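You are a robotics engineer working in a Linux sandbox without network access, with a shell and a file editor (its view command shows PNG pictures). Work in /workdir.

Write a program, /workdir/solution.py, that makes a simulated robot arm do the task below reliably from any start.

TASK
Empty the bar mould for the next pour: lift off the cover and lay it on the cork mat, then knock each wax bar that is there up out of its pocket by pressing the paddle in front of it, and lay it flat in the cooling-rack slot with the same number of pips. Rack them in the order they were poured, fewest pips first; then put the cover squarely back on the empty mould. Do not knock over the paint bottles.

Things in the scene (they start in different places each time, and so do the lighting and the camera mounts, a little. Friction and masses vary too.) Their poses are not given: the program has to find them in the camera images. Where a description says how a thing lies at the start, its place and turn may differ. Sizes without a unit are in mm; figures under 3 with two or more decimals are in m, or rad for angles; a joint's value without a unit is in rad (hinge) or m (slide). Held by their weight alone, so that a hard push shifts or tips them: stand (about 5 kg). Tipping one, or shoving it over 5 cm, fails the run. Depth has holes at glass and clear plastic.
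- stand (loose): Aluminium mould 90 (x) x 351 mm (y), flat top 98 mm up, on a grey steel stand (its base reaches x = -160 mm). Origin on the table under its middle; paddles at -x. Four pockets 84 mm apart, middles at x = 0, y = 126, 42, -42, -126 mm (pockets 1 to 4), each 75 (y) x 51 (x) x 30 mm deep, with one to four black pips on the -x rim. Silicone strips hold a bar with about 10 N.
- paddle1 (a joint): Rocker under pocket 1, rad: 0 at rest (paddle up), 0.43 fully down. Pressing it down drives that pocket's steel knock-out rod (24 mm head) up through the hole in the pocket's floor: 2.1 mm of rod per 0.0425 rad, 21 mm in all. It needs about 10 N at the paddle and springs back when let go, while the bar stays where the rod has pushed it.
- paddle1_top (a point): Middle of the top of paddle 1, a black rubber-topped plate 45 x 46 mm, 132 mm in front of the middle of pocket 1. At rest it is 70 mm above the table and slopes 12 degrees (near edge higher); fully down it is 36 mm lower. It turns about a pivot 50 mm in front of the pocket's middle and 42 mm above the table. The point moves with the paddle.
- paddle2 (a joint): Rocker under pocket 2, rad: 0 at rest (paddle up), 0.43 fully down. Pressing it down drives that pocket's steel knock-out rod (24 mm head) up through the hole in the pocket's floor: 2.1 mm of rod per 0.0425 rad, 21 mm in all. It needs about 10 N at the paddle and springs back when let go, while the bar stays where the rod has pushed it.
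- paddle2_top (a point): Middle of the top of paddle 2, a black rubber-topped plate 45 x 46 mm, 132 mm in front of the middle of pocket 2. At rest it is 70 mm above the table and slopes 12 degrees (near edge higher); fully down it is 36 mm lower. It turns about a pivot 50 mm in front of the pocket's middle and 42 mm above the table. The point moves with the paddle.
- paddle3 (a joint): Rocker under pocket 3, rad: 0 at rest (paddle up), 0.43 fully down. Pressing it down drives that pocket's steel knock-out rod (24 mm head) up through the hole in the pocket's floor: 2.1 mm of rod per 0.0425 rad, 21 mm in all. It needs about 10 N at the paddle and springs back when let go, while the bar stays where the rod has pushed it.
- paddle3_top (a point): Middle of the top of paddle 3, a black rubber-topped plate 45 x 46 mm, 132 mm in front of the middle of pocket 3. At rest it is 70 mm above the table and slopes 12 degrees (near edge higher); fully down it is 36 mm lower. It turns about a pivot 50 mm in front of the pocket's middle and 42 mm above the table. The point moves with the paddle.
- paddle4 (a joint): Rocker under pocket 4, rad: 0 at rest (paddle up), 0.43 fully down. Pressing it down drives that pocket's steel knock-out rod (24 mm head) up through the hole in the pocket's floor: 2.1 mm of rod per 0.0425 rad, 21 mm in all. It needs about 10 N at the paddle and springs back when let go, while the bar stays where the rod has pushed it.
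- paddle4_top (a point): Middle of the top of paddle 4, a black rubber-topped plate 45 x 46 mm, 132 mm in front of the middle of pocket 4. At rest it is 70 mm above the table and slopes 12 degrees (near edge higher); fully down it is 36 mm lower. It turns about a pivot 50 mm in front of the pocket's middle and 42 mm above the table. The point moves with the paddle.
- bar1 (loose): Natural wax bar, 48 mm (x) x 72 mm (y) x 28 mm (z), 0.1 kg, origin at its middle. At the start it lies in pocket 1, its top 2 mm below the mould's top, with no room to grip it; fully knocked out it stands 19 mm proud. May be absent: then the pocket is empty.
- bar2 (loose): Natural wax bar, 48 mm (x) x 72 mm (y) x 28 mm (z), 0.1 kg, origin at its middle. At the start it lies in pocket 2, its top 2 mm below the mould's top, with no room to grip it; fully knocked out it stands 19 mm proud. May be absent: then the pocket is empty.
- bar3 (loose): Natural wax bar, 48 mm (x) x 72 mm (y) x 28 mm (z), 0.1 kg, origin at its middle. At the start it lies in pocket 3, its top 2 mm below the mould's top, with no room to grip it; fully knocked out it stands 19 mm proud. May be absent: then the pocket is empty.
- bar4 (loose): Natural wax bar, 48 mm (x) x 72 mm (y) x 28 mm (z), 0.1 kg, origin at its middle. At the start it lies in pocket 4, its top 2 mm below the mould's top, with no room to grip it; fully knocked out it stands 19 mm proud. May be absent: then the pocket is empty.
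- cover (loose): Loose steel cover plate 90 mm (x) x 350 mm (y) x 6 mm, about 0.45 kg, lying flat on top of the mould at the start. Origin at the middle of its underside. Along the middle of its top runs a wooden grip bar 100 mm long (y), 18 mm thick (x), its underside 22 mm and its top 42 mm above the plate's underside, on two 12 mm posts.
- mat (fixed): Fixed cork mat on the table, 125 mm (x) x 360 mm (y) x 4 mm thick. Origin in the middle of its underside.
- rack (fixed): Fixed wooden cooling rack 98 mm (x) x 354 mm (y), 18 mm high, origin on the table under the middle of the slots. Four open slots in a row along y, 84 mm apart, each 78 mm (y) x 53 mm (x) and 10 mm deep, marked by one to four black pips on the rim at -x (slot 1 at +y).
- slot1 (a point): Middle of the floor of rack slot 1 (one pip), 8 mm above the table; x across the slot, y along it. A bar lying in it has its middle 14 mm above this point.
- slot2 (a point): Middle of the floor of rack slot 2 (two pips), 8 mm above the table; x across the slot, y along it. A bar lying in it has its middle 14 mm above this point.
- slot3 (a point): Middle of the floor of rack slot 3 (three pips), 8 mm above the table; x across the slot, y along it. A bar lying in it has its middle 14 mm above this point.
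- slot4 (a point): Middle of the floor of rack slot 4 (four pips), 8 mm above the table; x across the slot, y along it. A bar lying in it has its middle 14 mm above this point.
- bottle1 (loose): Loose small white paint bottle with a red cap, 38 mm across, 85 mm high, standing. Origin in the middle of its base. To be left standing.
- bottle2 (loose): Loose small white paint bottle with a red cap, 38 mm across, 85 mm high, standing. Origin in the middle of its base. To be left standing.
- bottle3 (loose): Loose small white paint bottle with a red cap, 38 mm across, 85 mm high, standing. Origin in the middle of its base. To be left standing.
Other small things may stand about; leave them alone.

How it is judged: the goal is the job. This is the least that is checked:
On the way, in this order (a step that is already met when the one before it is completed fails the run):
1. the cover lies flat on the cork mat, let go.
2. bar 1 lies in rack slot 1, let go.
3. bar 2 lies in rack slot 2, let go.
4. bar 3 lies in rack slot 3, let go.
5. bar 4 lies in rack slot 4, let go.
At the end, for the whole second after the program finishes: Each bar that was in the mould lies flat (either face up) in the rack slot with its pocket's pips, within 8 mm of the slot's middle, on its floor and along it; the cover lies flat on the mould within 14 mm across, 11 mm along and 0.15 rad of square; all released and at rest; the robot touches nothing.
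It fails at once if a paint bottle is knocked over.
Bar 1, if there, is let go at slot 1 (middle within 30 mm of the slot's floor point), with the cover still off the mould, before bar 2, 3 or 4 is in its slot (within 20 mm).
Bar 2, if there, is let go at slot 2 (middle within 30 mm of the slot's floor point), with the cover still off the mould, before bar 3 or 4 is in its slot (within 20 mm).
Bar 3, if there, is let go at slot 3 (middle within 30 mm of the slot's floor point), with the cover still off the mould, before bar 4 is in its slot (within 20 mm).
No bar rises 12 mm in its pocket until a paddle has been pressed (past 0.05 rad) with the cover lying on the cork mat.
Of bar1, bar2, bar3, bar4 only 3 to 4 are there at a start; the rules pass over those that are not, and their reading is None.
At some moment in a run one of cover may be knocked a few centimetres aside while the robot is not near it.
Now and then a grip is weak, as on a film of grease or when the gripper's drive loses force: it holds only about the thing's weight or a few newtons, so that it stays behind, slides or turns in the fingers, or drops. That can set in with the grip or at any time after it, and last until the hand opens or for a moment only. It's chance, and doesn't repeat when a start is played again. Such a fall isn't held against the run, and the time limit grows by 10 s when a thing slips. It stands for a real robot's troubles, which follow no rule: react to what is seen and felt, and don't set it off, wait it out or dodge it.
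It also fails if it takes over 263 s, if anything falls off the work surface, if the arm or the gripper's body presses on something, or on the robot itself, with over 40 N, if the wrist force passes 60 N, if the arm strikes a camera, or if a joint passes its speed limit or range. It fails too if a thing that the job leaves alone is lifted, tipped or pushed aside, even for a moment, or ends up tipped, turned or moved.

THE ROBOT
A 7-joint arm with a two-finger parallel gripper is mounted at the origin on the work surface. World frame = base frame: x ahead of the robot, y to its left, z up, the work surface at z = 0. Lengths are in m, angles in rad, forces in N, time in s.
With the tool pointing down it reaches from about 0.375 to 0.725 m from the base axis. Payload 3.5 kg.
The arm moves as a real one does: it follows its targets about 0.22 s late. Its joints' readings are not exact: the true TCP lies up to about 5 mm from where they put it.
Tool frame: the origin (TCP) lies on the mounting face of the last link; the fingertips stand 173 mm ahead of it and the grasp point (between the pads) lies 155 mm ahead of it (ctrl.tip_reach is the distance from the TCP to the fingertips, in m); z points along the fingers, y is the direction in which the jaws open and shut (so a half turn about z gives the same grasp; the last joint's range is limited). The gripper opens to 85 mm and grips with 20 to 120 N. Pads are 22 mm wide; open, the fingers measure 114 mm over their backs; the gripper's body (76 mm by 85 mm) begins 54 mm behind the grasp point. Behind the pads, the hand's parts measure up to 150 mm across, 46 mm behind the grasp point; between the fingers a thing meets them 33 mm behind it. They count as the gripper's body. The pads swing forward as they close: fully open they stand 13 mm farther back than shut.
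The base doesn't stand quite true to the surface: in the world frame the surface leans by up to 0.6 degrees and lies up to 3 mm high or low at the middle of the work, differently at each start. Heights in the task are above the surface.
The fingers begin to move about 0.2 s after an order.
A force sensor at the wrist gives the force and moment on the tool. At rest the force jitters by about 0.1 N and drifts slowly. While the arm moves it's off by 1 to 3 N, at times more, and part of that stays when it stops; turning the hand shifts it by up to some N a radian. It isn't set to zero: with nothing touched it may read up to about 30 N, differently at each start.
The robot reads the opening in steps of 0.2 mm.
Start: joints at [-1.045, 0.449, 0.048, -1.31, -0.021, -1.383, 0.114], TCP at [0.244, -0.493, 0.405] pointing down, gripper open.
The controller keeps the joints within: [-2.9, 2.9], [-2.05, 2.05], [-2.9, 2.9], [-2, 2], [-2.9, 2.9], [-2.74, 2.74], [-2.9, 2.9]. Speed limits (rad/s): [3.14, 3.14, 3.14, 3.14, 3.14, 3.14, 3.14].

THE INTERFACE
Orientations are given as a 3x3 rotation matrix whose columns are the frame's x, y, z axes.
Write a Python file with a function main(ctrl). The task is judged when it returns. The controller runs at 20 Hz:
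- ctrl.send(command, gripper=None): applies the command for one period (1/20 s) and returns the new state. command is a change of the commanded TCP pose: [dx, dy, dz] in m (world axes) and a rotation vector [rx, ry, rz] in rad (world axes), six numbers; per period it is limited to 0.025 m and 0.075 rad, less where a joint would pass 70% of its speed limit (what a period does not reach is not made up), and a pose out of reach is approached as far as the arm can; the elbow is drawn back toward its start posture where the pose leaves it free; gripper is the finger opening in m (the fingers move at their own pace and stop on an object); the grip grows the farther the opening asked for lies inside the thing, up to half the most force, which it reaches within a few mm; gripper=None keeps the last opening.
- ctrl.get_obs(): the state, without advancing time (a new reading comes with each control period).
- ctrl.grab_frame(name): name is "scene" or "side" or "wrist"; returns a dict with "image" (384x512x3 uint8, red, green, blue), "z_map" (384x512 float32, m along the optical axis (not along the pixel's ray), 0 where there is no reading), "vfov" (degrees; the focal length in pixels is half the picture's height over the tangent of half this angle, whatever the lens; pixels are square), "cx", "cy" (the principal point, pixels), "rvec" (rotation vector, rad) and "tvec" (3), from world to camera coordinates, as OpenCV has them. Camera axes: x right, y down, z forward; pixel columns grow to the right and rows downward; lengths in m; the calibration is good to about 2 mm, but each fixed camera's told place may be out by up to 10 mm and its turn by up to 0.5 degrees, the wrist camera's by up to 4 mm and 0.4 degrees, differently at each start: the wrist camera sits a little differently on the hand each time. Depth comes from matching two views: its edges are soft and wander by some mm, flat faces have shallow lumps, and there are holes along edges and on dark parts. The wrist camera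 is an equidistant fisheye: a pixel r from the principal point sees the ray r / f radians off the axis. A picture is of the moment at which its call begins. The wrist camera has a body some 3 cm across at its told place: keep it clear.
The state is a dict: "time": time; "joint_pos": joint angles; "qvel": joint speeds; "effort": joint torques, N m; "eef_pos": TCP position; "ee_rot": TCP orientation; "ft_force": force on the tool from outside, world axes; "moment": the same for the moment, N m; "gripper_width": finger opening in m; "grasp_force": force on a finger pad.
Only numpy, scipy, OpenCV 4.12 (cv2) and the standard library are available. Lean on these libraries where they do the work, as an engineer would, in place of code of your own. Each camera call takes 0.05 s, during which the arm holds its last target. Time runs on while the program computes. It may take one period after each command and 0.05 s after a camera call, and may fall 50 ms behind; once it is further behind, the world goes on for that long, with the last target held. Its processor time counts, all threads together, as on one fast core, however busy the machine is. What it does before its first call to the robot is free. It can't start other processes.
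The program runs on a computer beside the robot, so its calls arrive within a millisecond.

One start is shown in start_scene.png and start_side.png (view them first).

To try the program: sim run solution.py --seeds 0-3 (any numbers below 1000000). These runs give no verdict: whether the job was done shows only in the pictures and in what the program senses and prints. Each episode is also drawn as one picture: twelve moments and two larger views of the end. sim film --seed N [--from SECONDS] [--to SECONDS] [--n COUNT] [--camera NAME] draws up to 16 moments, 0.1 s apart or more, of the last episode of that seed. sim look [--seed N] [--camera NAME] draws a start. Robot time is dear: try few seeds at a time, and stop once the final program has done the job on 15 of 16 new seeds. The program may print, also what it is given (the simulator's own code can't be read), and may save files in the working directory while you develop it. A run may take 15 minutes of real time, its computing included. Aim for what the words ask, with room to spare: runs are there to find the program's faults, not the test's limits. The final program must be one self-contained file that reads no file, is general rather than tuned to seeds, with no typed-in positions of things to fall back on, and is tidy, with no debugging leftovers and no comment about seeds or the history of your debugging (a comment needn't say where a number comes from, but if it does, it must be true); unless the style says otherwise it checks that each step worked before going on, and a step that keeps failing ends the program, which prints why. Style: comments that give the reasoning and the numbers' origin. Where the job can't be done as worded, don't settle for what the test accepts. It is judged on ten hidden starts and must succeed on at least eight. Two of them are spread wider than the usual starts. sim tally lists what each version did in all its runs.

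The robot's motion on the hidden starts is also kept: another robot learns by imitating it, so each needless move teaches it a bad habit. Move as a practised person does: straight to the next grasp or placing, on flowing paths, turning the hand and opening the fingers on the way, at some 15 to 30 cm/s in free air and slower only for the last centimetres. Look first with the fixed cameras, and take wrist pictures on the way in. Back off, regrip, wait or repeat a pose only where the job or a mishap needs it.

View /workdir/start_scene.png

View /workdir/start_side.png

```bash
cd /workdir; ls -la; sim --help; sim run --help; sim film --help; sim look --help; python3 -c "import scipy,numpy,cv2;print(scipy.__version__,numpy.__version__,cv2.__version__)"; python3 -c "import matplotlib"; nproc
```

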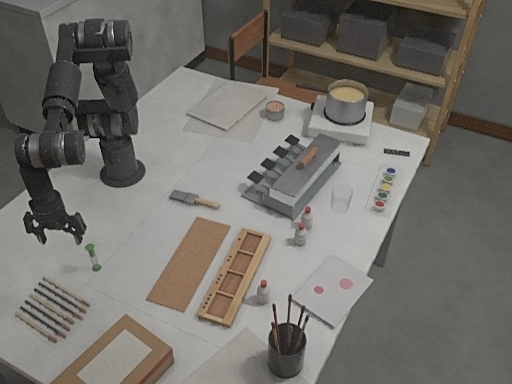

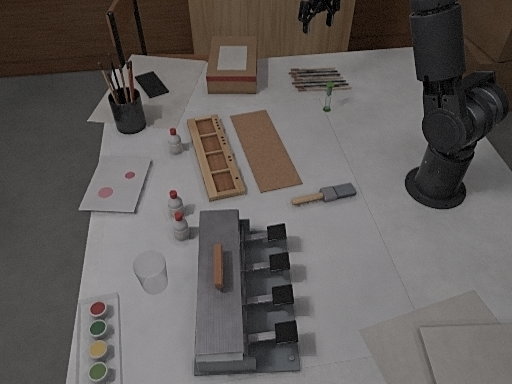

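```text
total 560
drwxr-xr-x  3 agent agent   4096 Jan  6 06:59 .
drwxr-xr-x 23 root  root    4096 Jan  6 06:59 ..
drwxr-xr-x  2 agent agent   4096 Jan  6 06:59 pics
-rw-r--r--  1 agent agent 283484 Jan  1  1970 start_scene.png
-rw-r--r--  1 agent agent 272192 Jan  1  1970 start_side.png
usage: sim [-h] {run,look,film,tally} ...

positional arguments:
  {run,look,film,tally}

options:
  -h, --help            show this help message and exit
usage: sim run [-h] [--seeds SEEDS] [--film] program

positional arguments:
  program

options:
  -h, --help     show this help message and exit
  --seeds SEEDS
  --film
usage: sim film [-h] [--seed SEED] [--from START] [--to STOP] [--n N]
                [--camera CAMERA]

options:
  -h, --help       show this help message and exit
  --seed SEED
  --from START
  --to STOP
  --n N
  --camera CAMERA
usage: sim look [-h] [--seed SEED] [--camera CAMERA]

options:
  -h, --help       show this help message and exit
  --seed SEED
  --camera CAMERA
1.16.1 2.3.5 4.12.0
4
Traceback (most recent call last):
  File "<string>", line 1, in <module>
    import matplotlib
ModuleNotFoundError: No module named 'matplotlib'
```

```bash
cd /workdir; for s in 0 1 2 3 4 5; do sim look --seed $s; done; sim look --seed 0 --camera wrist; ls pics; sim tally
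```

```text
picture: /workdir/pics/look_1.png
picture: /workdir/pics/look_2.png
picture: /workdir/pics/look_3.png
picture: /workdir/pics/look_4.png
picture: /workdir/pics/look_5.png
picture: /workdir/pics/look_6.png
picture: /workdir/pics/look_7.png
look_1.png
look_2.png
look_3.png
look_4.png
look_5.png
look_6.png
look_7.png
no runs yet
```

```bash
cd /workdir; python3 -c "
import cv2,numpy as np
im=[cv2.imread(f'pics/look_{i}.png') for i in range(1,8)]
print([i.shape for i in im])
cv2.imwrite('m.png',np.vstack([np.hstack(im[0:3]),np.hstack(im[3:6])]))
"
```

View /workdir/m.png

View /workdir/pics/look_7.png

```text
[(384, 512, 3), (384, 512, 3), (384, 512, 3), (384, 512, 3), (384, 512, 3), (384, 512, 3), (384, 512, 3)]
```

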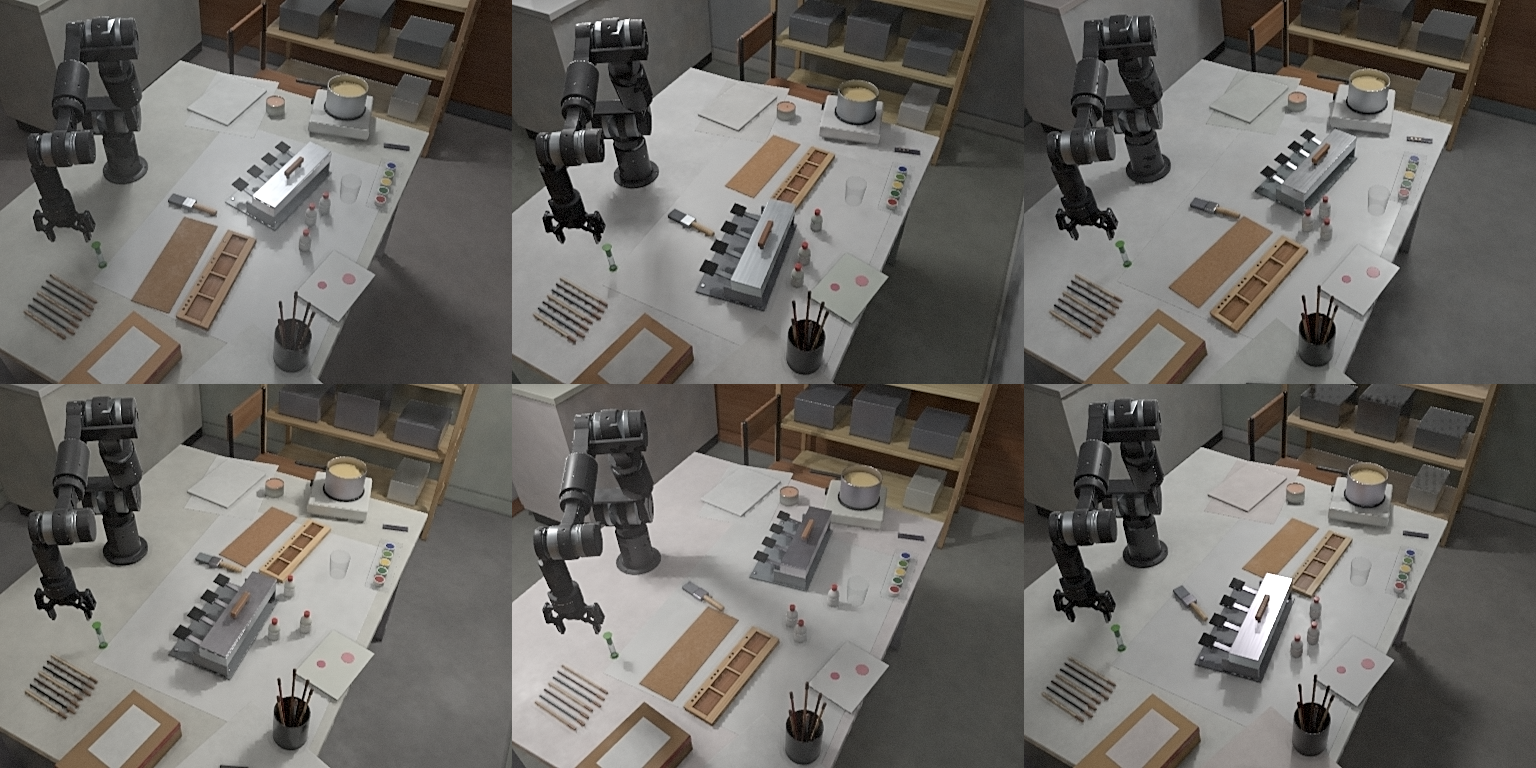

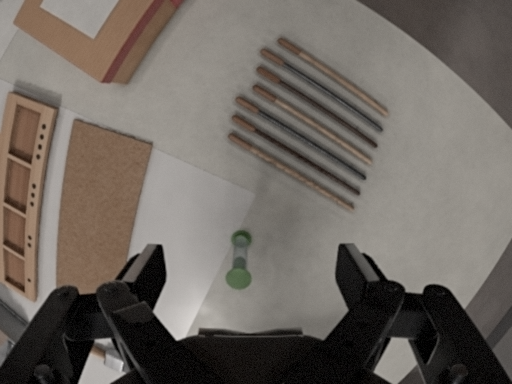

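```bash
cd /workdir; mkdir -p data; cat > cap.py <<'E'
import pickle,time,os,numpy as np
def main(ctrl):
    o=ctrl.get_obs()
    d={'obs':o}
    for n in ('scene','side','wrist'): d[n]=ctrl.grab_frame(n)
    d['scene2']=ctrl.grab_frame('scene')
    k=len(os.listdir('data'))
    pickle.dump(d,open('data/s_%d_%d.pkl'%(time.time()*1000%1e9,os.getpid()),'wb'))
    np.set_printoptions(precision=4,suppress=True)
    print(o, ctrl.tip_reach,[a for a in dir(ctrl) if a[0]!='_'])
    for n in ('scene','side','wrist'): print(n,{k:v for k,v in d[n].items() if k not in('image','z_map')})
E
time sim run cap.py --seeds 0-1; ls data
```

```text
seed 0: ran (1.5 s)
  peaks (forces smoothed over 0.04 s; joint_speed as a share of its limit): {'wrist_N': 0.03, 'joint_speed': 0.0}
  printed:
    {'time': 0.0, 'joint_pos': array([-1.0426,  0.4489,  0.0505, -1.31  , -0.0211, -1.3815,  0.1144]), 'qvel': array([-0.0017, -0.001 , -0.001 ,  0.0001,  0.0007,  0.0023,  0.0003]), 'effort': array([ -0.2375, -40.2029,  -2.0882,  17.6768,  -1.5833,  -0.0015,
             0.0073]), 'eef_pos': array([ 0.2462, -0.4923,  0.4045]), 'ee_rot': array([[ 0.4468, -0.8946,  0.0019],
           [-0.8946, -0.4468, -0.0008],
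           [ 0.0016, -0.0013, -1.    ]]), 'ft_force': array([  3.4392,   6.4351, -10.7677]), 'moment': array([ 0.1939, -0.0193,  0.0468]), 'grasp_force': 0.0, 'gripper_width': 0.085383} 0.1734 ['MotionError', 'get_obs', 'grab_frame', 'send', 'tip_reach']
    scene {'vfov': 40.97095325375787, 'cx': 251.30973456942814, 'cy': 199.97320936071162, 'rvec': array([ 2.2957,  0.5614, -0.2313]), 'tvec': array([-0.47  , -0.0968,  1.9278])}
    side {'vfov': 46.640782162699, 'cx': 255.44150348356868, 'cy': 189.77938904288067, 'rvec': array([ 0.1201,  2.8662, -1.1479]), 'tvec': array([0.5318, 0.0295, 1.2409])}
    wrist {'vfov': 65.1762952109011, 'cx': 252.91480341590034, 'cy': 190.96007676502737, 'rvec': array([-0.7004,  2.9695,  0.4194]), 'tvec': array([-0.0011,  0.4926,  0.5304])}
seed 1: ran (1.5 s)
  peaks (forces smoothed over 0.04 s; joint_speed as a share of its limit): {'wrist_N': 0.02, 'joint_speed': 0.0}
  printed:
    {'time': 0.0, 'joint_pos': array([-1.0466,  0.4489,  0.0505, -1.3124, -0.0176, -1.3808,  0.1143]), 'qvel': array([-0.0012, -0.0004,  0.0014,  0.0009,  0.0009,  0.0011,  0.0008]), 'effort': array([  0.231 , -40.2294,  -1.9609,  14.0336,  -1.2405,  -0.0053,
             0.0075]), 'eef_pos': array([ 0.2445, -0.4926,  0.4034]), 'ee_rot': array([[ 0.4428, -0.8966,  0.0039],
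           [-0.8966, -0.4428,  0.0025],
           [-0.0005, -0.0046, -1.    ]]), 'ft_force': array([ 0.91  , -6.2596, -2.78  ]), 'moment': array([ 0.0193, -0.0119,  0.0013]), 'grasp_force': 0.0, 'gripper_width': 0.085383} 0.1734 ['MotionError', 'get_obs', 'grab_frame', 'send', 'tip_reach']
    scene {'vfov': 40.97095325375787, 'cx': 251.30973456942814, 'cy': 199.97320936071162, 'rvec': array([ 2.277 ,  0.5541, -0.239 ]), 'tvec': array([-0.4741, -0.0999,  1.9159])}
    side {'vfov': 46.640782162699, 'cx': 255.44150348356868, 'cy': 189.77938904288067, 'rvec': array([ 0.1876,  2.8689, -1.1565]), 'tvec': array([0.5274, 0.0006, 1.2645])}
    wrist {'vfov': 65.1762952109011, 'cx': 252.91480341590034, 'cy': 190.96007676502737, 'rvec': array([-0.6949,  2.9735,  0.4244]), 'tvec': array([0.001 , 0.4912, 0.5302])}
2 run
s_218821674_1269.pkl
s_218821816_1266.pkl

real	0m7.964s
user	0m0.055s
sys	0m0.004s
```

```bash
cd /workdir; sim run cap.py --seeds 2-11 | grep -c ran; cat > common.py <<'E'
import pickle,glob,numpy as np,cv2
np.set_printoptions(precision=4,suppress=True,linewidth=160)
def cloud(fr,fish=False):
    z=fr['z_map'];h,w=z.shape
    f=h/2/np.tan(np.radians(fr['vfov'])/2)
    u,v=np.meshgrid(np.arange(w),np.arange(h))
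    x=(u-fr['cx'])/f;y=(v-fr['cy'])/f
    if fish:
        r=np.hypot(x,y)+1e-9;s=np.tan(np.minimum(r,1.5))/r;x=x*s;y=y*s
    P=np.stack([x*z,y*z,z],-1)
    R=cv2.Rodrigues(np.array(fr['rvec']))[0]
    return (P-fr['tvec'])@R, z>0
def campos(fr):
    R=cv2.Rodrigues(np.array(fr['rvec']))[0];return -R.T@fr['tvec'],R
def hview(fr,fish=False,lo=-.01,hi=.15):
    P,ok=cloud(fr,fish)
    c=cv2.applyColorMap(np.clip((P[...,2]-lo)/(hi-lo)*255,0,255).astype(np.uint8),cv2.COLORMAP_TURBO);c[~ok]=0
    return c
E
python3 -c "
from common import *
fs=sorted(glob.glob('data/s_*'))
rows=[]
for f in fs[:2]:
    d=pickle.load(open(f,'rb'))
    rows.append(np.hstack([d[n]['image'][...,::-1] for n in ('scene','side','wrist')]))
    rows.append(np.hstack([hview(d[n],n=='wrist') for n in ('scene','side','wrist')]))
    for n in ('scene','side','wrist'): print(n,campos(d[n])[0])
    p,R=campos(d['wrist']);o=d['obs'];print(o['ee_rot'].T@(p-o['eef_pos']),o['ee_rot'].T@R.T)
cv2.imwrite('m.png',np.vstack(rows))
"
```

View /workdir/m.png

```text
10
scene [ 1.0922 -1.0754  1.2474]
side [0.6301 0.8021 0.9147]
wrist [ 0.2732 -0.5559  0.3723]
[0.0695 0.0024 0.031 ] [[-0.0003 -0.9606 -0.278 ]
 [ 1.     -0.0001 -0.0009]
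 [ 0.0009 -0.278   0.9606]]
scene [ 1.0772 -1.0608  1.2889]
side [0.6233 0.7823 0.9071]
wrist [ 0.2752 -0.5556  0.3736]
[0.0695 0.0024 0.031 ] [[-0.0003 -0.9606 -0.278 ]
 [ 1.     -0.0001 -0.0009]
 [ 0.0009 -0.278   0.9606]]
```

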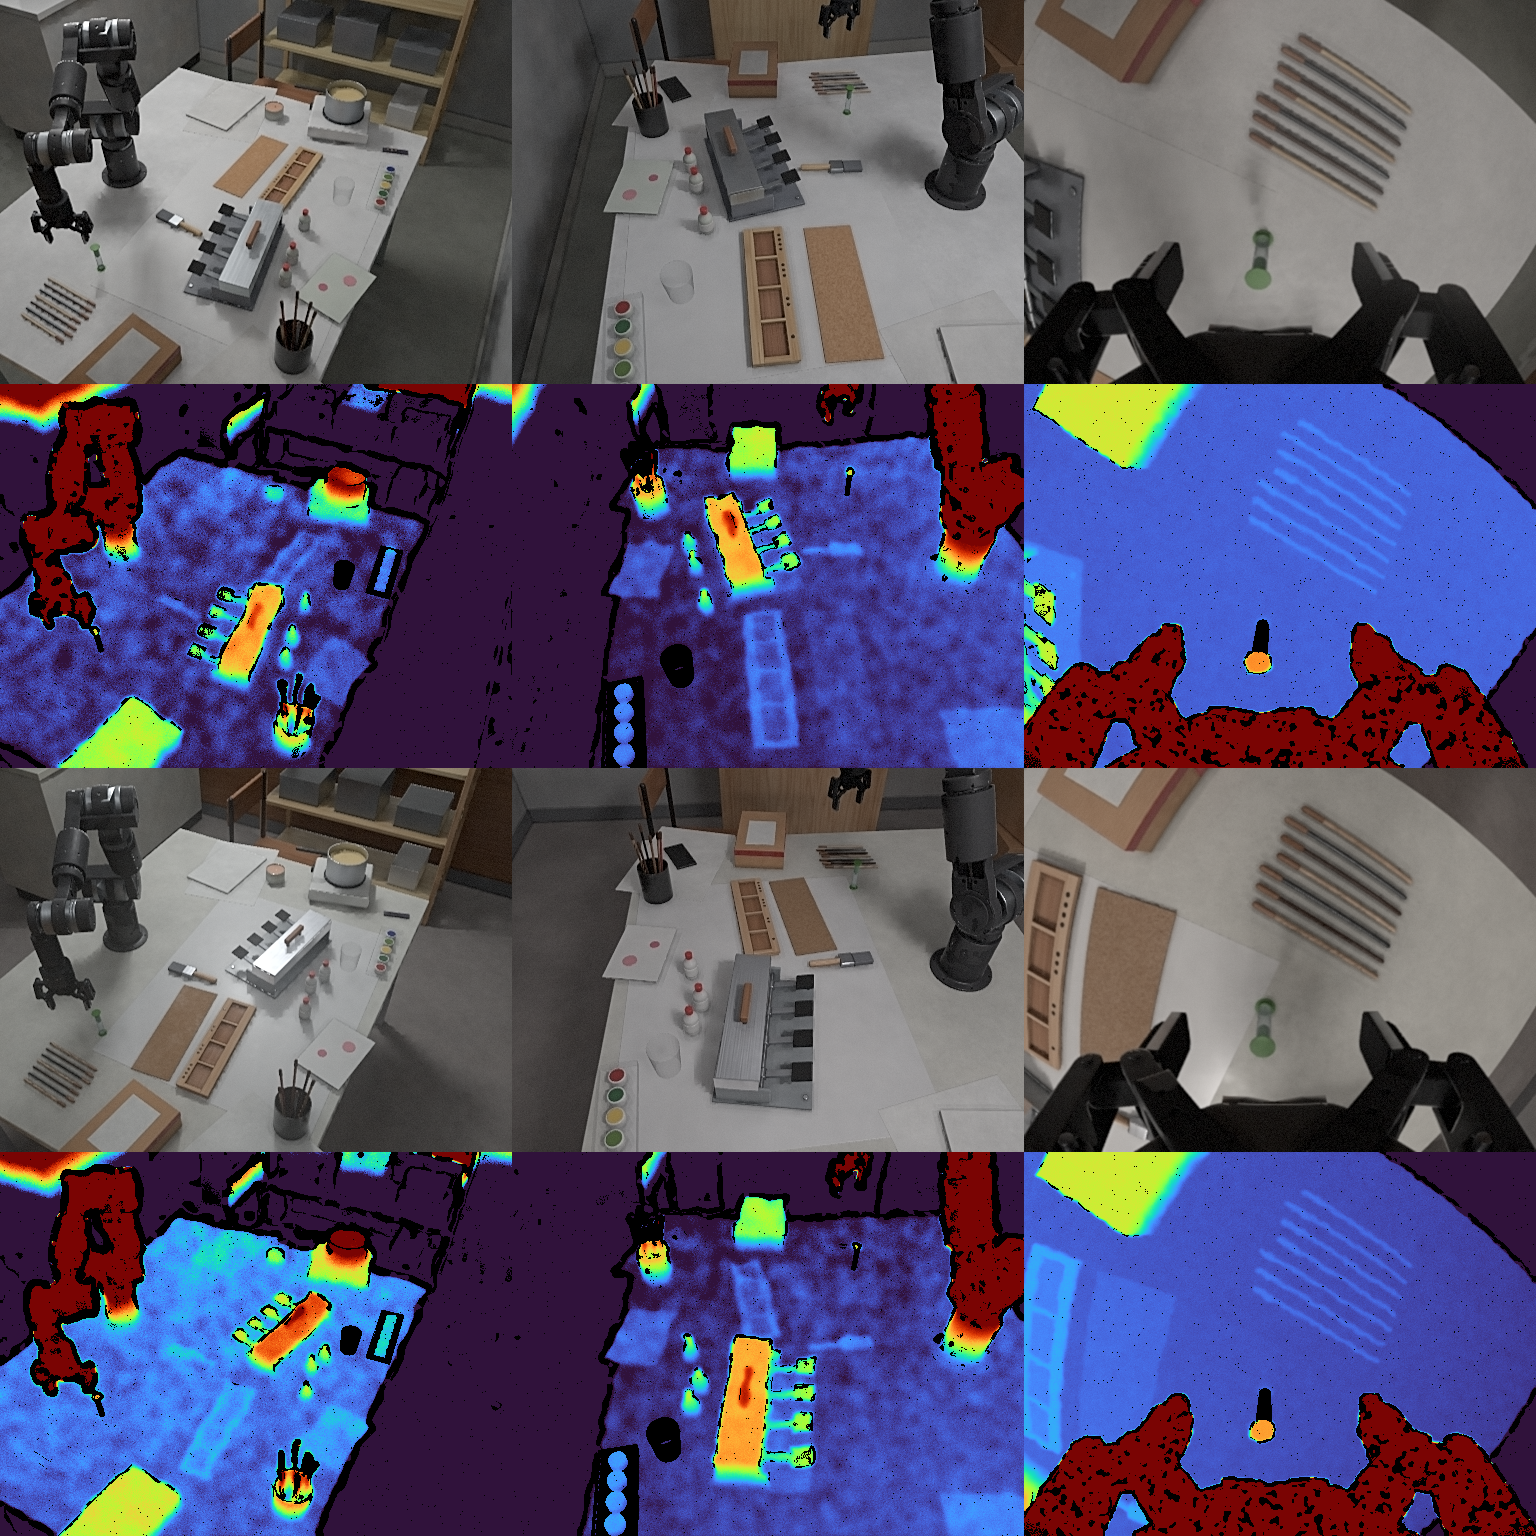

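```bash
cd /workdir; cat >> common.py <<'E'
def project(fr,P,fish=False):
    R=cv2.Rodrigues(np.array(fr['rvec']))[0];C=P@R.T+fr['tvec']
    f=192/np.tan(np.radians(fr['vfov'])/2)
    if fish:
        r=np.hypot(C[...,0],C[...,1])+1e-9;s=np.arctan2(r,C[...,2])/r
    else: s=1/C[...,2]
    return np.stack([fr['cx']+f*s*C[...,0],fr['cy']+f*s*C[...,1]],-1)
def ortho(fr,z,fish=False,x0=.15,x1=.85,y0=-.55,y1=.55,res=.002):
    X,Y=np.meshgrid(np.arange(x1,x0,-res),np.arange(y1,y0,-res),indexing='ij')
    uv=project(fr,np.stack([X,Y,0*X+z],-1),fish).astype(np.float32)
    return cv2.remap(fr['image'][...,::-1].copy(),uv[...,0],uv[...,1],cv2.INTER_LINEAR)
E
python3 -c "
from common import *
fs=sorted(glob.glob('data/s_*'))
t=[]
for f in fs:
    d=pickle.load(open(f,'rb'))
    o=ortho(d['side'],0.01)
    for r in (.375,.725): cv2.circle(o,(275,425),int(r/.002),(0,255,0),1)
    t.append(o)
cv2.imwrite('m.png',np.vstack([np.hstack(t[i:i+3]) for i in range(0,12,3)]))
"
```

View /workdir/m.png

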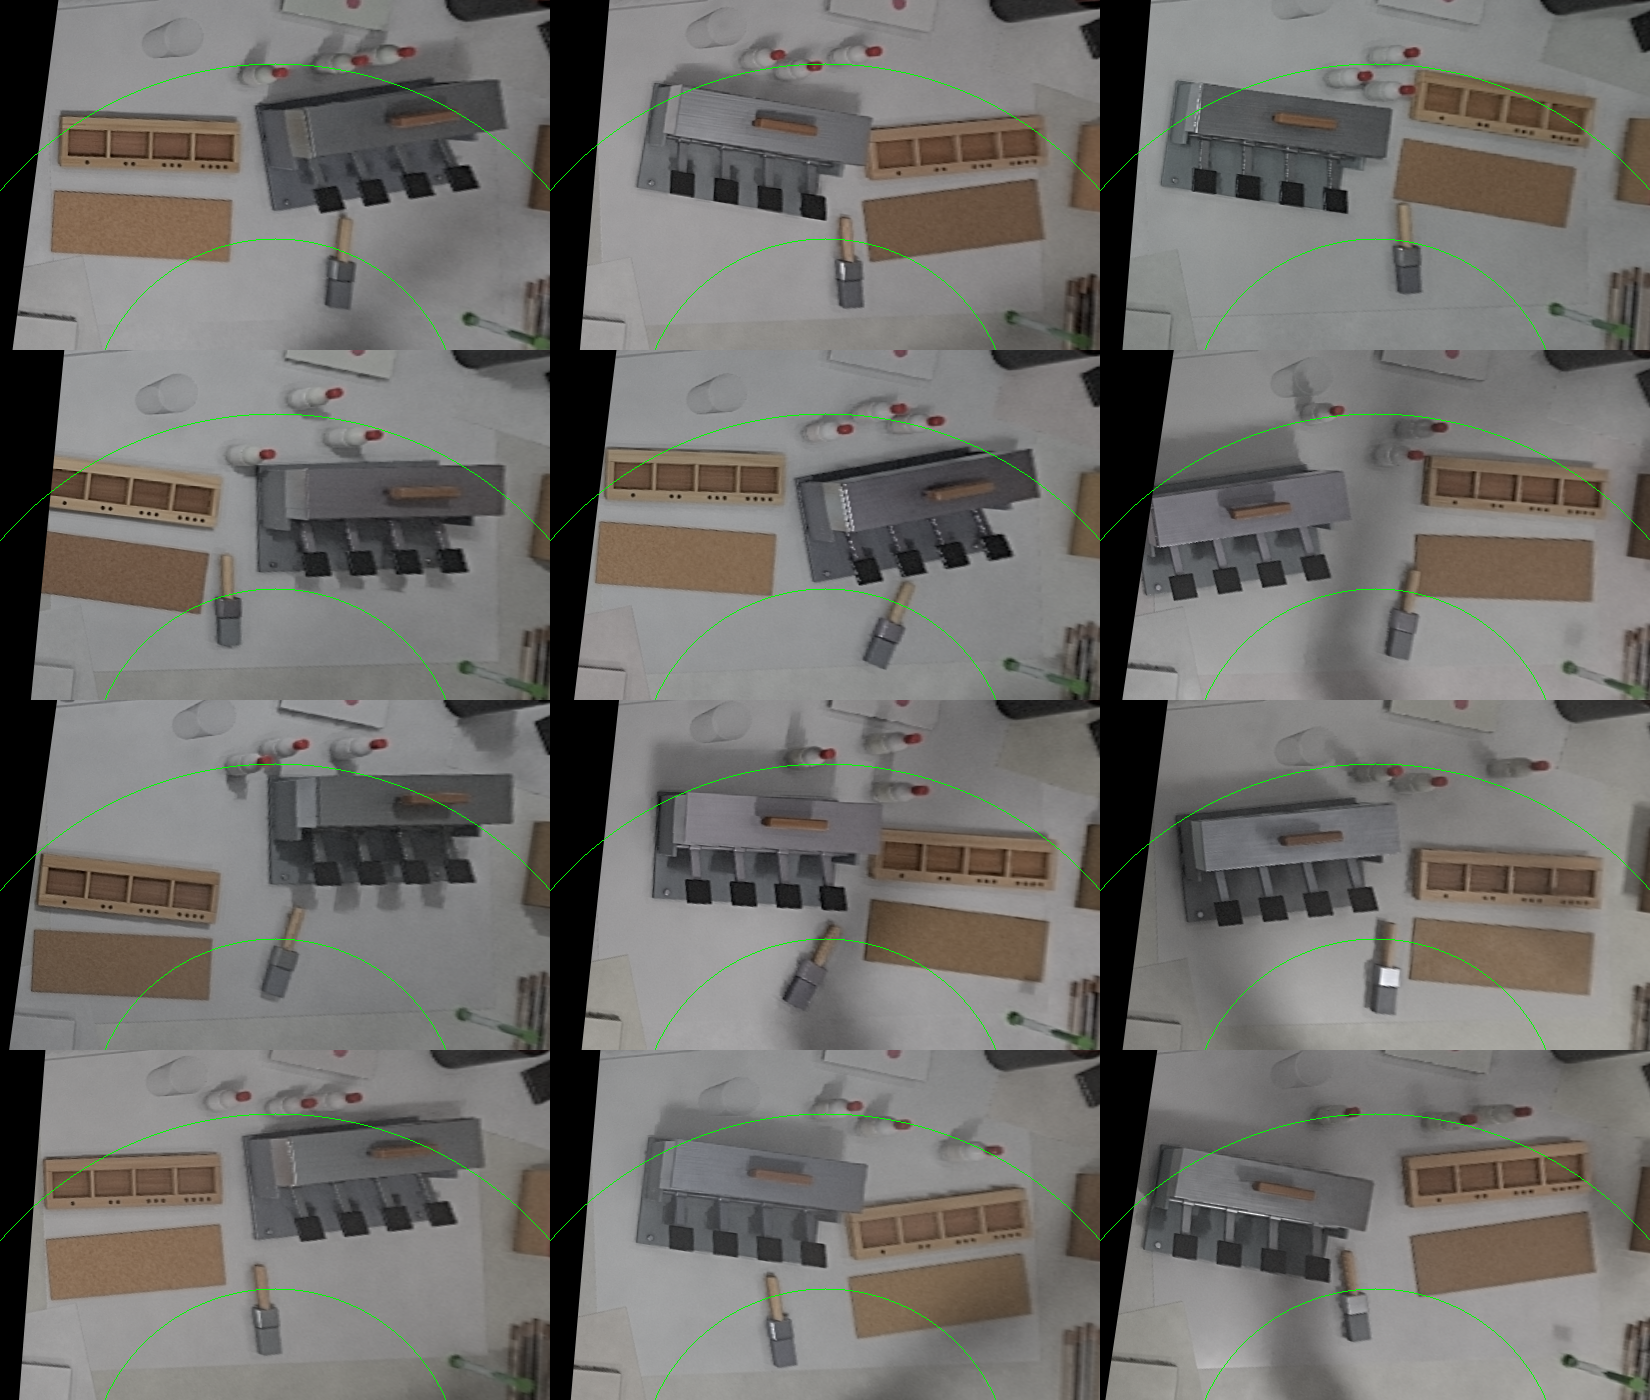

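```bash
cd /workdir; python3 -c "
from common import *
fs=sorted(glob.glob('data/s_*'))
t=[]
for f in fs:
    d=pickle.load(open(f,'rb'))
    r=[]
    for n in ('scene','side'):
        o=ortho(d[n],0.01,res=.004,y0=-.6,y1=.6).astype(np.float32)
        s=(o[...,2]-o[...,0])/(o[...,2]+o[...,0]+1)
        r+= [o.astype(np.uint8),cv2.applyColorMap(np.clip(s*600+30,0,255).astype(np.uint8),cv2.COLORMAP_TURBO)]
    t.append(np.hstack(r))
cv2.imwrite('m.png',np.vstack(t[:8]))
"
```

View /workdir/m.png

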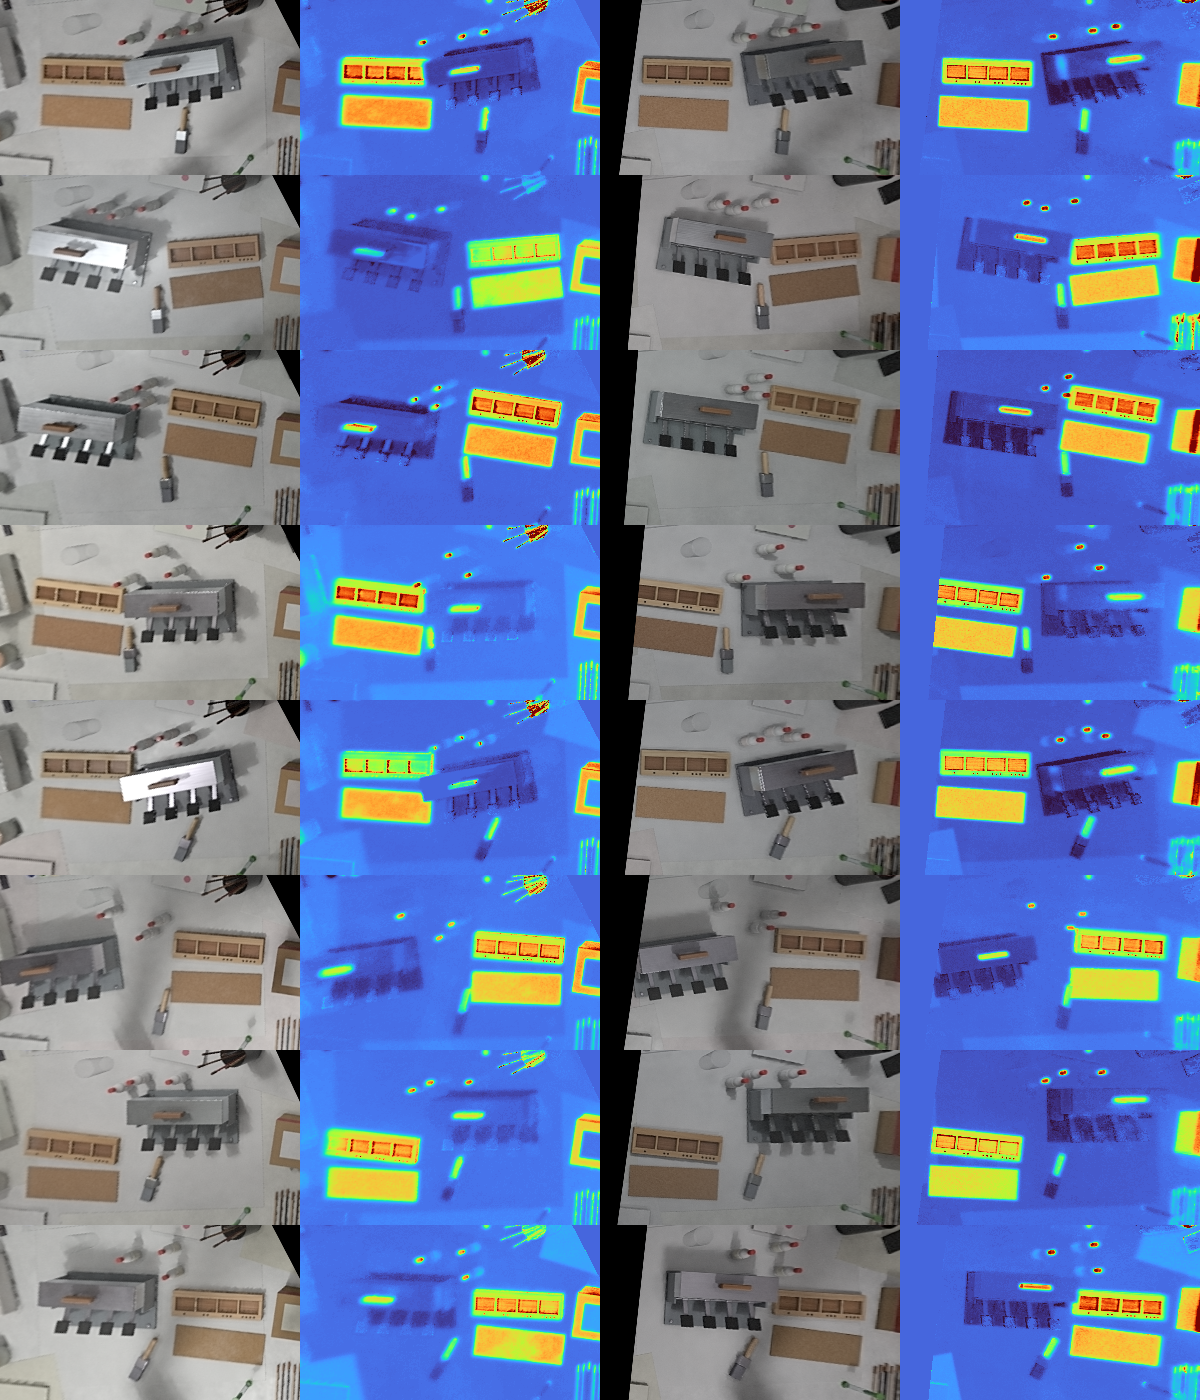

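```bash
cd /workdir; cat > core.py <<'E'
import cv2
import numpy as np
from scipy.spatial.transform import Rotation
cv2.setNumThreads(1)
DT=0.05
def rot2(a):
    c,s=np.cos(a),np.sin(a);return np.array([[c,-s],[s,c]])
class View:
    rays={}
    def __init__(s,fr,name):
        s.fish=name=='wrist';s.img=fr['image'];s.depth=fr['z_map']
        h,w=s.depth.shape
        s.f=h/2/np.tan(np.radians(fr['vfov'])/2);s.c=np.array([fr['cx'],fr['cy']])
        s.R=cv2.Rodrigues(np.asarray(fr['rvec'],float))[0];s.eye=-s.R.T@fr['tvec']
        if name not in View.rays:
            xy=(np.dstack(np.meshgrid(np.arange(w),np.arange(h)))-s.c)/s.f
            if s.fish:
                r=np.linalg.norm(xy,axis=2,keepdims=True)+1e-9;xy*=np.tan(r)/r
            View.rays[name]=np.dstack([xy,np.ones((h,w))]).astype(np.float32)
        s.P=cv2.transform(View.rays[name]*s.depth[...,None],np.c_[s.R.T,s.eye])
        s.ok=s.depth>0
        im=s.img.astype(np.float32)
        s.warm=(im[...,0]-im[...,2])/(im[...,0]+im[...,2]+10)
    def table(s):
        P=s.P[::4,::4][s.ok[::4,::4]]
        P=P[(P[:,0]>.15)&(P[:,0]<.8)&(abs(P[:,1])<.55)&(abs(P[:,2])<.035)]
        A=np.c_[P[:,:2],np.ones(len(P))];k=np.array([0,0,np.median(P[:,2])])
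        for tol in (.012,.008,.005):
            m=abs(A@k-P[:,2])<tol;k=np.linalg.lstsq(A[m],P[m,2],rcond=None)[0]
        s.k=k;s.H=s.P[...,2]-s.P[...,0]*k[0]-s.P[...,1]*k[1]-k[2]
    def pix(s,P):
        C=(P-s.eye)@s.R.T
        if s.fish:
            r=np.hypot(C[...,0],C[...,1])+1e-9;k=np.arctan2(r,C[...,2])/r
        else:k=1/C[...,2]
        return (s.c+s.f*k[...,None]*C[...,:2]).astype(np.float32)
RES=.005
GX,GY=np.meshgrid(np.arange(.2,.9,RES),np.arange(-.65,.65,RES),indexing='ij')
def layer(v,h,tol):
    uv=v.pix(np.dstack([GX,GY,GX*v.k[0]+GY*v.k[1]+v.k[2]+h]))
    H=cv2.remap(np.where(v.ok,v.H,np.nan).astype(np.float32),uv,None,cv2.INTER_NEAREST,borderValue=np.nan)
    return H,cv2.remap(v.warm,uv,None,cv2.INTER_LINEAR),cv2.remap(v.img,uv,None,cv2.INTER_LINEAR)
def best(E,size,yaws,near=None):
    n=43;x,y=np.meshgrid(np.arange(-n,n+1)*RES,np.arange(-n,n+1)*RES,indexing='ij');top=(-9,None)
    for a in yaws:
        d=np.maximum(abs(x*np.cos(a)+y*np.sin(a))-size[0]/2,abs(-x*np.sin(a)+y*np.cos(a))-size[1]/2)
        i=np.clip(.5-d/RES,0,1);o=np.clip(.5-(d-.02)/RES,0,1)-i
        S=cv2.filter2D(E,-1,(i/i.sum()-o/o.sum()).astype(np.float32)/2,borderType=cv2.BORDER_CONSTANT)
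        if near is not None:S[np.hypot(GX-near[0],GY-near[1])>.04]=-9
        j=np.argmax(S)
        if S.flat[j]>top[0]:top=(S.flat[j],np.array([GX.flat[j],GY.flat[j],a]))
    return top
def survey(vs):
    out={};E={'mould':[],'mat':[],'rack':[]}
    for v in vs:
        v.table()
        H,_,_=layer(v,.104,0);E['mould'].append(np.where(np.isnan(H)|(H>.16),0,np.where(H>.09,1,-1)).astype(np.float32))
        for n,h in(('mat',.004),('rack',.016)):
            H,W,_=layer(v,h,0);W=W-np.median(W[abs(H)<.006])
            E[n].append(np.where(H<.035,np.clip((W-.09)/.04,-1,1),0).astype(np.float32))
    for n,size in(('mould',(.09,.35)),('mat',(.125,.36)),('rack',(.098,.354))):
        sc,p=best(sum(E[n])/2,size,np.arange(-.6,.61,.1))
        ps=[best(e,size,p[2]+np.arange(-.06,.061,.02),p) for e in E[n]]
        out[n]=np.mean([q[1] for q in ps],0);out[n+'_']=ps
        if n=='mat':
            l=np.dstack([GX-out[n][0],GY-out[n][1]])@rot2(out[n][2])
            for e in E['rack']:e[(abs(l[...,0])<.0625)&(abs(l[...,1])<.18)]=-1
    return out
E
python3 -c "
from common import *
from core import *
import time
for f in sorted(glob.glob('data/s_*')):
    d=pickle.load(open(f,'rb'));t=time.process_time()
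    vs=[View(d[n],n) for n in ('scene','side')];o=survey(vs)
    print(round(time.process_time()-t,2),vs[0].k,vs[1].k)
    for n in ('mould','mat','rack'):print('  ',n,*[(round(float(a),2),b) for a,b in o[n+'_']])
"
```

```text
0.46 [-0.0044  0.0038  0.0004] [-0.0115 -0.0012  0.0028]
   mould (0.78, array([ 0.62, -0.16,  0.16])) (0.78, array([ 0.61, -0.14,  0.14]))
   mat (0.91, array([ 0.4  ,  0.265, -0.06 ])) (0.93, array([ 0.395,  0.265, -0.06 ]))
   rack (0.68, array([ 0.57,  0.26, -0.02])) (0.85, array([ 0.565,  0.255, -0.04 ]))
0.38 [-0.0073  0.0109  0.0192] [-0.0073  0.0072  0.0024]
   mould (0.72, array([ 0.605,  0.165, -0.16 ])) (0.86, array([ 0.6  ,  0.175, -0.16 ]))
   mat (0.94, array([ 0.405, -0.27 ,  0.12 ])) (0.93, array([ 0.41 , -0.265,  0.12 ]))
   rack (0.83, array([ 0.555, -0.27 ,  0.08 ])) (0.78, array([ 0.56 , -0.265,  0.08 ]))
0.39 [0.0029 0.0132 0.0004] [ 0.0095  0.0094 -0.0082]
   mould (0.67, array([ 0.595,  0.22 , -0.14 ])) (0.83, array([ 0.61,  0.23, -0.14]))
   mat (0.9, array([ 0.465, -0.235, -0.16 ])) (0.9, array([ 0.485, -0.23 , -0.18 ]))
   rack (0.75, array([ 0.62, -0.26, -0.16])) (0.82, array([ 0.635, -0.255, -0.16 ]))
0.38 [ 0.0114  0.0017 -0.0122] [ 0.0114 -0.0034 -0.0042]
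   mould (0.78, array([ 0.575, -0.155,  0.02 ])) (0.79, array([ 0.57, -0.14,  0.04]))
   mat (0.91, array([ 0.405,  0.305, -0.12 ])) (0.8, array([ 0.405,  0.31 , -0.14 ]))
   rack (0.72, array([ 0.57,  0.29, -0.12])) (0.77, array([ 0.565,  0.28 , -0.12 ]))
0.39 [-0.0046  0.0077  0.001 ] [ 0.0025  0.0139 -0.0049]
   mould (0.82, array([ 0.57, -0.15,  0.18])) (0.78, array([ 0.575, -0.125,  0.16 ]))
   mat (0.85, array([ 0.425,  0.26 , -0.08 ])) (0.89, array([ 0.43 ,  0.275, -0.08 ]))
   rack (0.72, array([ 0.595,  0.245, -0.02 ])) (0.84, array([ 0.6  ,  0.265, -0.02 ]))
0.38 [-0.0142 -0.003   0.0146] [-0.0101  0.0006  0.0038]
   mould (0.7, array([0.535, 0.3  , 0.16 ])) (0.83, array([0.545, 0.305, 0.14 ]))
   mat (0.88, array([ 0.4  , -0.265, -0.04 ])) (0.87, array([ 0.415, -0.26 , -0.04 ]))
   rack (0.78, array([ 0.57 , -0.285, -0.08 ])) (0.84, array([ 0.575, -0.275, -0.08 ]))
0.38 [-0.0011  0.0108  0.0114] [0.0022 0.0093 0.0069]
   mould (0.77, array([ 0.645, -0.18 , -0.   ])) (0.76, array([ 0.645, -0.155,  0.02 ]))
   mat (0.93, array([ 0.32,  0.3 , -0.06])) (0.91, array([ 0.32,  0.31, -0.06]))
   rack (0.73, array([ 0.475,  0.285, -0.1  ])) (0.84, array([ 0.475,  0.3  , -0.1  ]))
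0.38 [-0.0053  0.0049  0.0162] [-0.0008 -0.0001  0.011 ]
   mould (0.72, array([ 0.61,  0.14, -0.04])) (0.84, array([ 0.605,  0.17 , -0.06 ]))
   mat (0.93, array([ 0.375, -0.28 , -0.12 ])) (0.94, array([ 0.37 , -0.255, -0.12 ]))
   rack (0.8, array([ 0.545, -0.285, -0.06 ])) (0.81, array([ 0.535, -0.26 , -0.06 ]))
0.38 [ 0.0008 -0.0073 -0.0065] [-0.0066 -0.0068  0.011 ]
   mould (0.68, array([0.605, 0.21 , 0.16 ])) (0.84, array([0.585, 0.22 , 0.08 ]))
   mat (0.84, array([ 0.515, -0.25 , -0.06 ])) (0.77, array([ 0.495, -0.255, -0.1  ]))
   rack (0.6, array([ 0.355, -0.26 , -0.08 ])) (0.6, array([ 0.355, -0.235, -0.08 ]))
0.35 [-0.003   0.0045  0.0144] [-0.0104  0.0029 -0.0033]
   mould (0.78, array([ 0.645, -0.15 ,  0.1  ])) (0.77, array([ 0.645, -0.125,  0.1  ]))
   mat (0.92, array([0.42, 0.26, 0.08])) (0.94, array([0.425, 0.27 , 0.08 ]))
   rack (0.75, array([0.59 , 0.275, 0.02 ])) (0.88, array([0.59 , 0.285, 0.02 ]))
0.34 [-0.0076  0.0083  0.0086] [-0.0109  0.0075  0.0105]
   mould (0.74, array([ 0.615,  0.175, -0.14 ])) (0.83, array([ 0.605,  0.19 , -0.12 ]))
   mat (0.93, array([ 0.365, -0.24 ,  0.12 ])) (0.94, array([ 0.36, -0.23,  0.14]))
   rack (0.82, array([ 0.52 , -0.235,  0.12 ])) (0.8, array([ 0.505, -0.215,  0.14 ]))
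0.36 [ 0.0015 -0.0046 -0.0108] [ 0.0034 -0.0029  0.006 ]
   mould (0.7, array([ 0.555,  0.245, -0.2  ])) (0.85, array([ 0.58,  0.27, -0.18]))
   mat (0.84, array([ 0.575, -0.24 ,  0.08 ])) (0.79, array([ 0.605, -0.24 ,  0.12 ]))
   rack (0.59, array([ 0.435, -0.27 ,  0.14 ])) (0.6, array([ 0.435, -0.24 ,  0.14 ]))
```

```bash
cd /workdir; cat > ex1_tail.py <<'E'
import pickle,time,os
TIP=.1734
def orient(yaw):
    c,s=np.cos(yaw),np.sin(yaw)
    return np.array([[s,-c,0],[-c,-s,0],[0,0,-1.]])
class Arm:
    def __init__(s,ctrl):
        s.ctrl=ctrl;s.o=ctrl.get_obs();R=s.o['ee_rot']
        s.cmd=np.r_[s.o['eef_pos']-[0,0,TIP],np.arctan2(R[0,0],-R[1,0])];s.R=R;s.base=s.cmd.copy();s.moves=[];s.grip=None;s.log=[];s.pics=[]
    def goal(s):return s.base+sum(m[0] for m in s.moves)
    def move(s,p,v=.25):
        d=np.array(p)-s.goal();T=max(np.linalg.norm(d[:3])/v,abs(d[3])/1.)+.3
        s.moves.append((d,s.o['time'],T));return s.o['time']+T
    def at(s,t):
        p=s.base.copy()
        for d,t0,T in s.moves:
            r=min(.3,T/2);u=np.clip(t-t0,0,T);F=lambda a:max(a,0)**2/2
            p+=d*(F(u)-F(u-r)-F(u-T+r))/(r*(T-r))
        return p
    def step(s):
        p=s.at(s.o['time']+DT);d=p[:3]-s.cmd[:3];n=np.linalg.norm(d)
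        if n>.024:d*=.024/n
        w=Rotation.from_matrix(orient(p[3])@s.R.T).as_rotvec();n=np.linalg.norm(w)
        if n>.07:w*=.07/n
        s.o=s.ctrl.send(np.r_[d,w],s.grip);s.cmd=np.r_[s.cmd[:3]+d,p[3]];s.R=Rotation.from_rotvec(w).as_matrix()@s.R
        s.log.append((s.cmd.copy(),s.o))
    def until(s,t):
        while s.o['time']<t:s.step()
    def wait(s,t):s.until(s.o['time']+t)
    def go(s,p,v=.25,settle=.5):s.until(s.move(p,v)+settle)
    def pic(s,tag,n='wrist'):
        o=s.ctrl.get_obs();fr=s.ctrl.grab_frame(n);s.o=s.ctrl.get_obs();s.pics.append((tag,n,fr,o));return View(fr,n)
def main(ctrl):
    a=Arm(ctrl)
    try:
        vs=[a.pic('start',n) for n in('scene','side')];a.pic('start');o=survey(vs);a.o=ctrl.get_obs();print(a.o['time'])
        m=o['mould'];mat=o['mat'];rack=o['rack']
        e=a.move([m[0],m[1],.24,m[2]])
        a.until(e-.7);a.pic('in1');a.until(e-.3);a.pic('in2');a.until(e+.1);a.pic('in3');a.until(e+.6);a.pic('above')
        a.go([m[0],m[1],.18,m[2]]);v=a.pic('above2')
        k=v.ok&(v.warm>.12)&(abs(v.P[...,2]-.14)<.012)&(np.linalg.norm(v.P[...,:2]-m[:2],axis=2)<.09)
        r=cv2.minAreaRect(v.P[k][:,:2]*1000);z=np.median(v.P[k][:,2]);print(r,z,m)
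        k=v.ok&(abs(v.P[...,2]-z+.036)<.004)&(np.linalg.norm(v.P[...,:2]-m[:2],axis=2)<.2)
        yaw=(np.radians(cv2.minAreaRect(v.P[k][:,:2]*1000)[2])+np.pi/4)%(np.pi/2)-np.pi/4
        c=np.array(r[0])/1000;a.grip=.05
        a.go([*c,.18,yaw]);a.pic('above3');a.go([*c,z-.026,yaw],.1);a.pic('at')
        a.grip=0;a.wait(1.2);a.pic('grip')
        a.go([*c,z+.02,yaw],.1,0);e=a.move([mat[0],mat[1],z+.02,mat[2]]);a.until(e-.6);a.pic('carry');a.until(e-.2);a.pic('carry2');a.until(e+.3);a.pic('carry3')
        a.go([mat[0],mat[1],z-.026-.094+.02,mat[2]],.15);a.pic('overmat');f0=a.o['ft_force'][2]
        e=a.move([mat[0],mat[1],z-.026-.094-.008,mat[2]],.02)
        while a.o['time']<e and a.o['ft_force'][2]-f0<3:a.step()
        a.base=a.cmd.copy();a.moves=[];a.wait(.4);a.grip=.085;a.wait(1)
        a.go([mat[0],mat[1],.16,mat[2]]);a.pic('cover on mat')
        for h in(.12,.06):
            p=rack[:2]+rot2(rack[2])@[0,.042];a.go([*p,h,rack[2]]);a.pic('rack%g'%h)
        a.go([*p,.18,rack[2]]);a.grip=0
        p=m[:2]+rot2(m[2])@[-.132,.126];a.go([*p,.18,m[2]]);a.pic('paddle1');a.go([*p,.1,m[2]]);a.pic('paddle1b')
        a.go([*p,.16,m[2]]);a.grip=.07
        p=m[:2]+rot2(m[2])@[0,.126];a.go([*p,.16,m[2]]);a.pic('pocket1')
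        p=m[:2]+rot2(m[2])@[0,-.126];a.go([*p,.16,m[2]]);a.pic('pocket4');a.pic('end','scene');a.pic('end','side')
    finally:
        pickle.dump((a.log,a.pics,o),open('data/e_%d.pkl'%(m[0]*1e4+m[1]*1e3),'wb'))
E
cat core.py ex1_tail.py > ex1.py; sim run ex1.py --seeds 0-1; ls data pics
```

```text
seed 0: ran (32.5 s, 0.2 s of it while the program computed)
  peaks (forces smoothed over 0.04 s; joint_speed as a share of its limit): {'wrist_N': 43.34, 'joint_speed': 0.35}
  printed:
    0.35
    ((606.5270385742188, 175.41162109375), (106.71239471435547, 19.010011672973633), 80.04229736328125) 0.1471126 [ 0.6025  0.17   -0.16  ]
seed 1: ran (30.67 s, 0.27 s of it while the program computed)
  peaks (forces smoothed over 0.04 s; joint_speed as a share of its limit): {'wrist_N': 51.85, 'joint_speed': 0.24}
  printed:
    0.3417
    ((622.8937377929688, -151.26808166503906), (17.954853057861328, 98.84934997558594), 7.796213626861572) 0.1433883 [ 0.615 -0.15   0.15 ]
seed 0 drawn, picture: /workdir/pics/film_14_0.png
seed 1 drawn, picture: /workdir/pics/film_14_1.png
2 run
data:
e_6000.pkl
e_6195.pkl
s_218821674_1269.pkl
s_218821816_1266.pkl
s_218845396_1640.pkl
s_218845401_1641.pkl
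s_218845413_1646.pkl
s_218845418_1643.pkl
s_218855321_2349.pkl
s_218855328_2346.pkl
s_218855577_2352.pkl
s_218855952_2355.pkl
s_218863886_3050.pkl
s_218864245_3053.pkl

pics:
film_14_0.png
film_14_1.png
look_1.png
look_2.png
look_3.png
look_4.png
look_5.png
look_6.png
look_7.png
```

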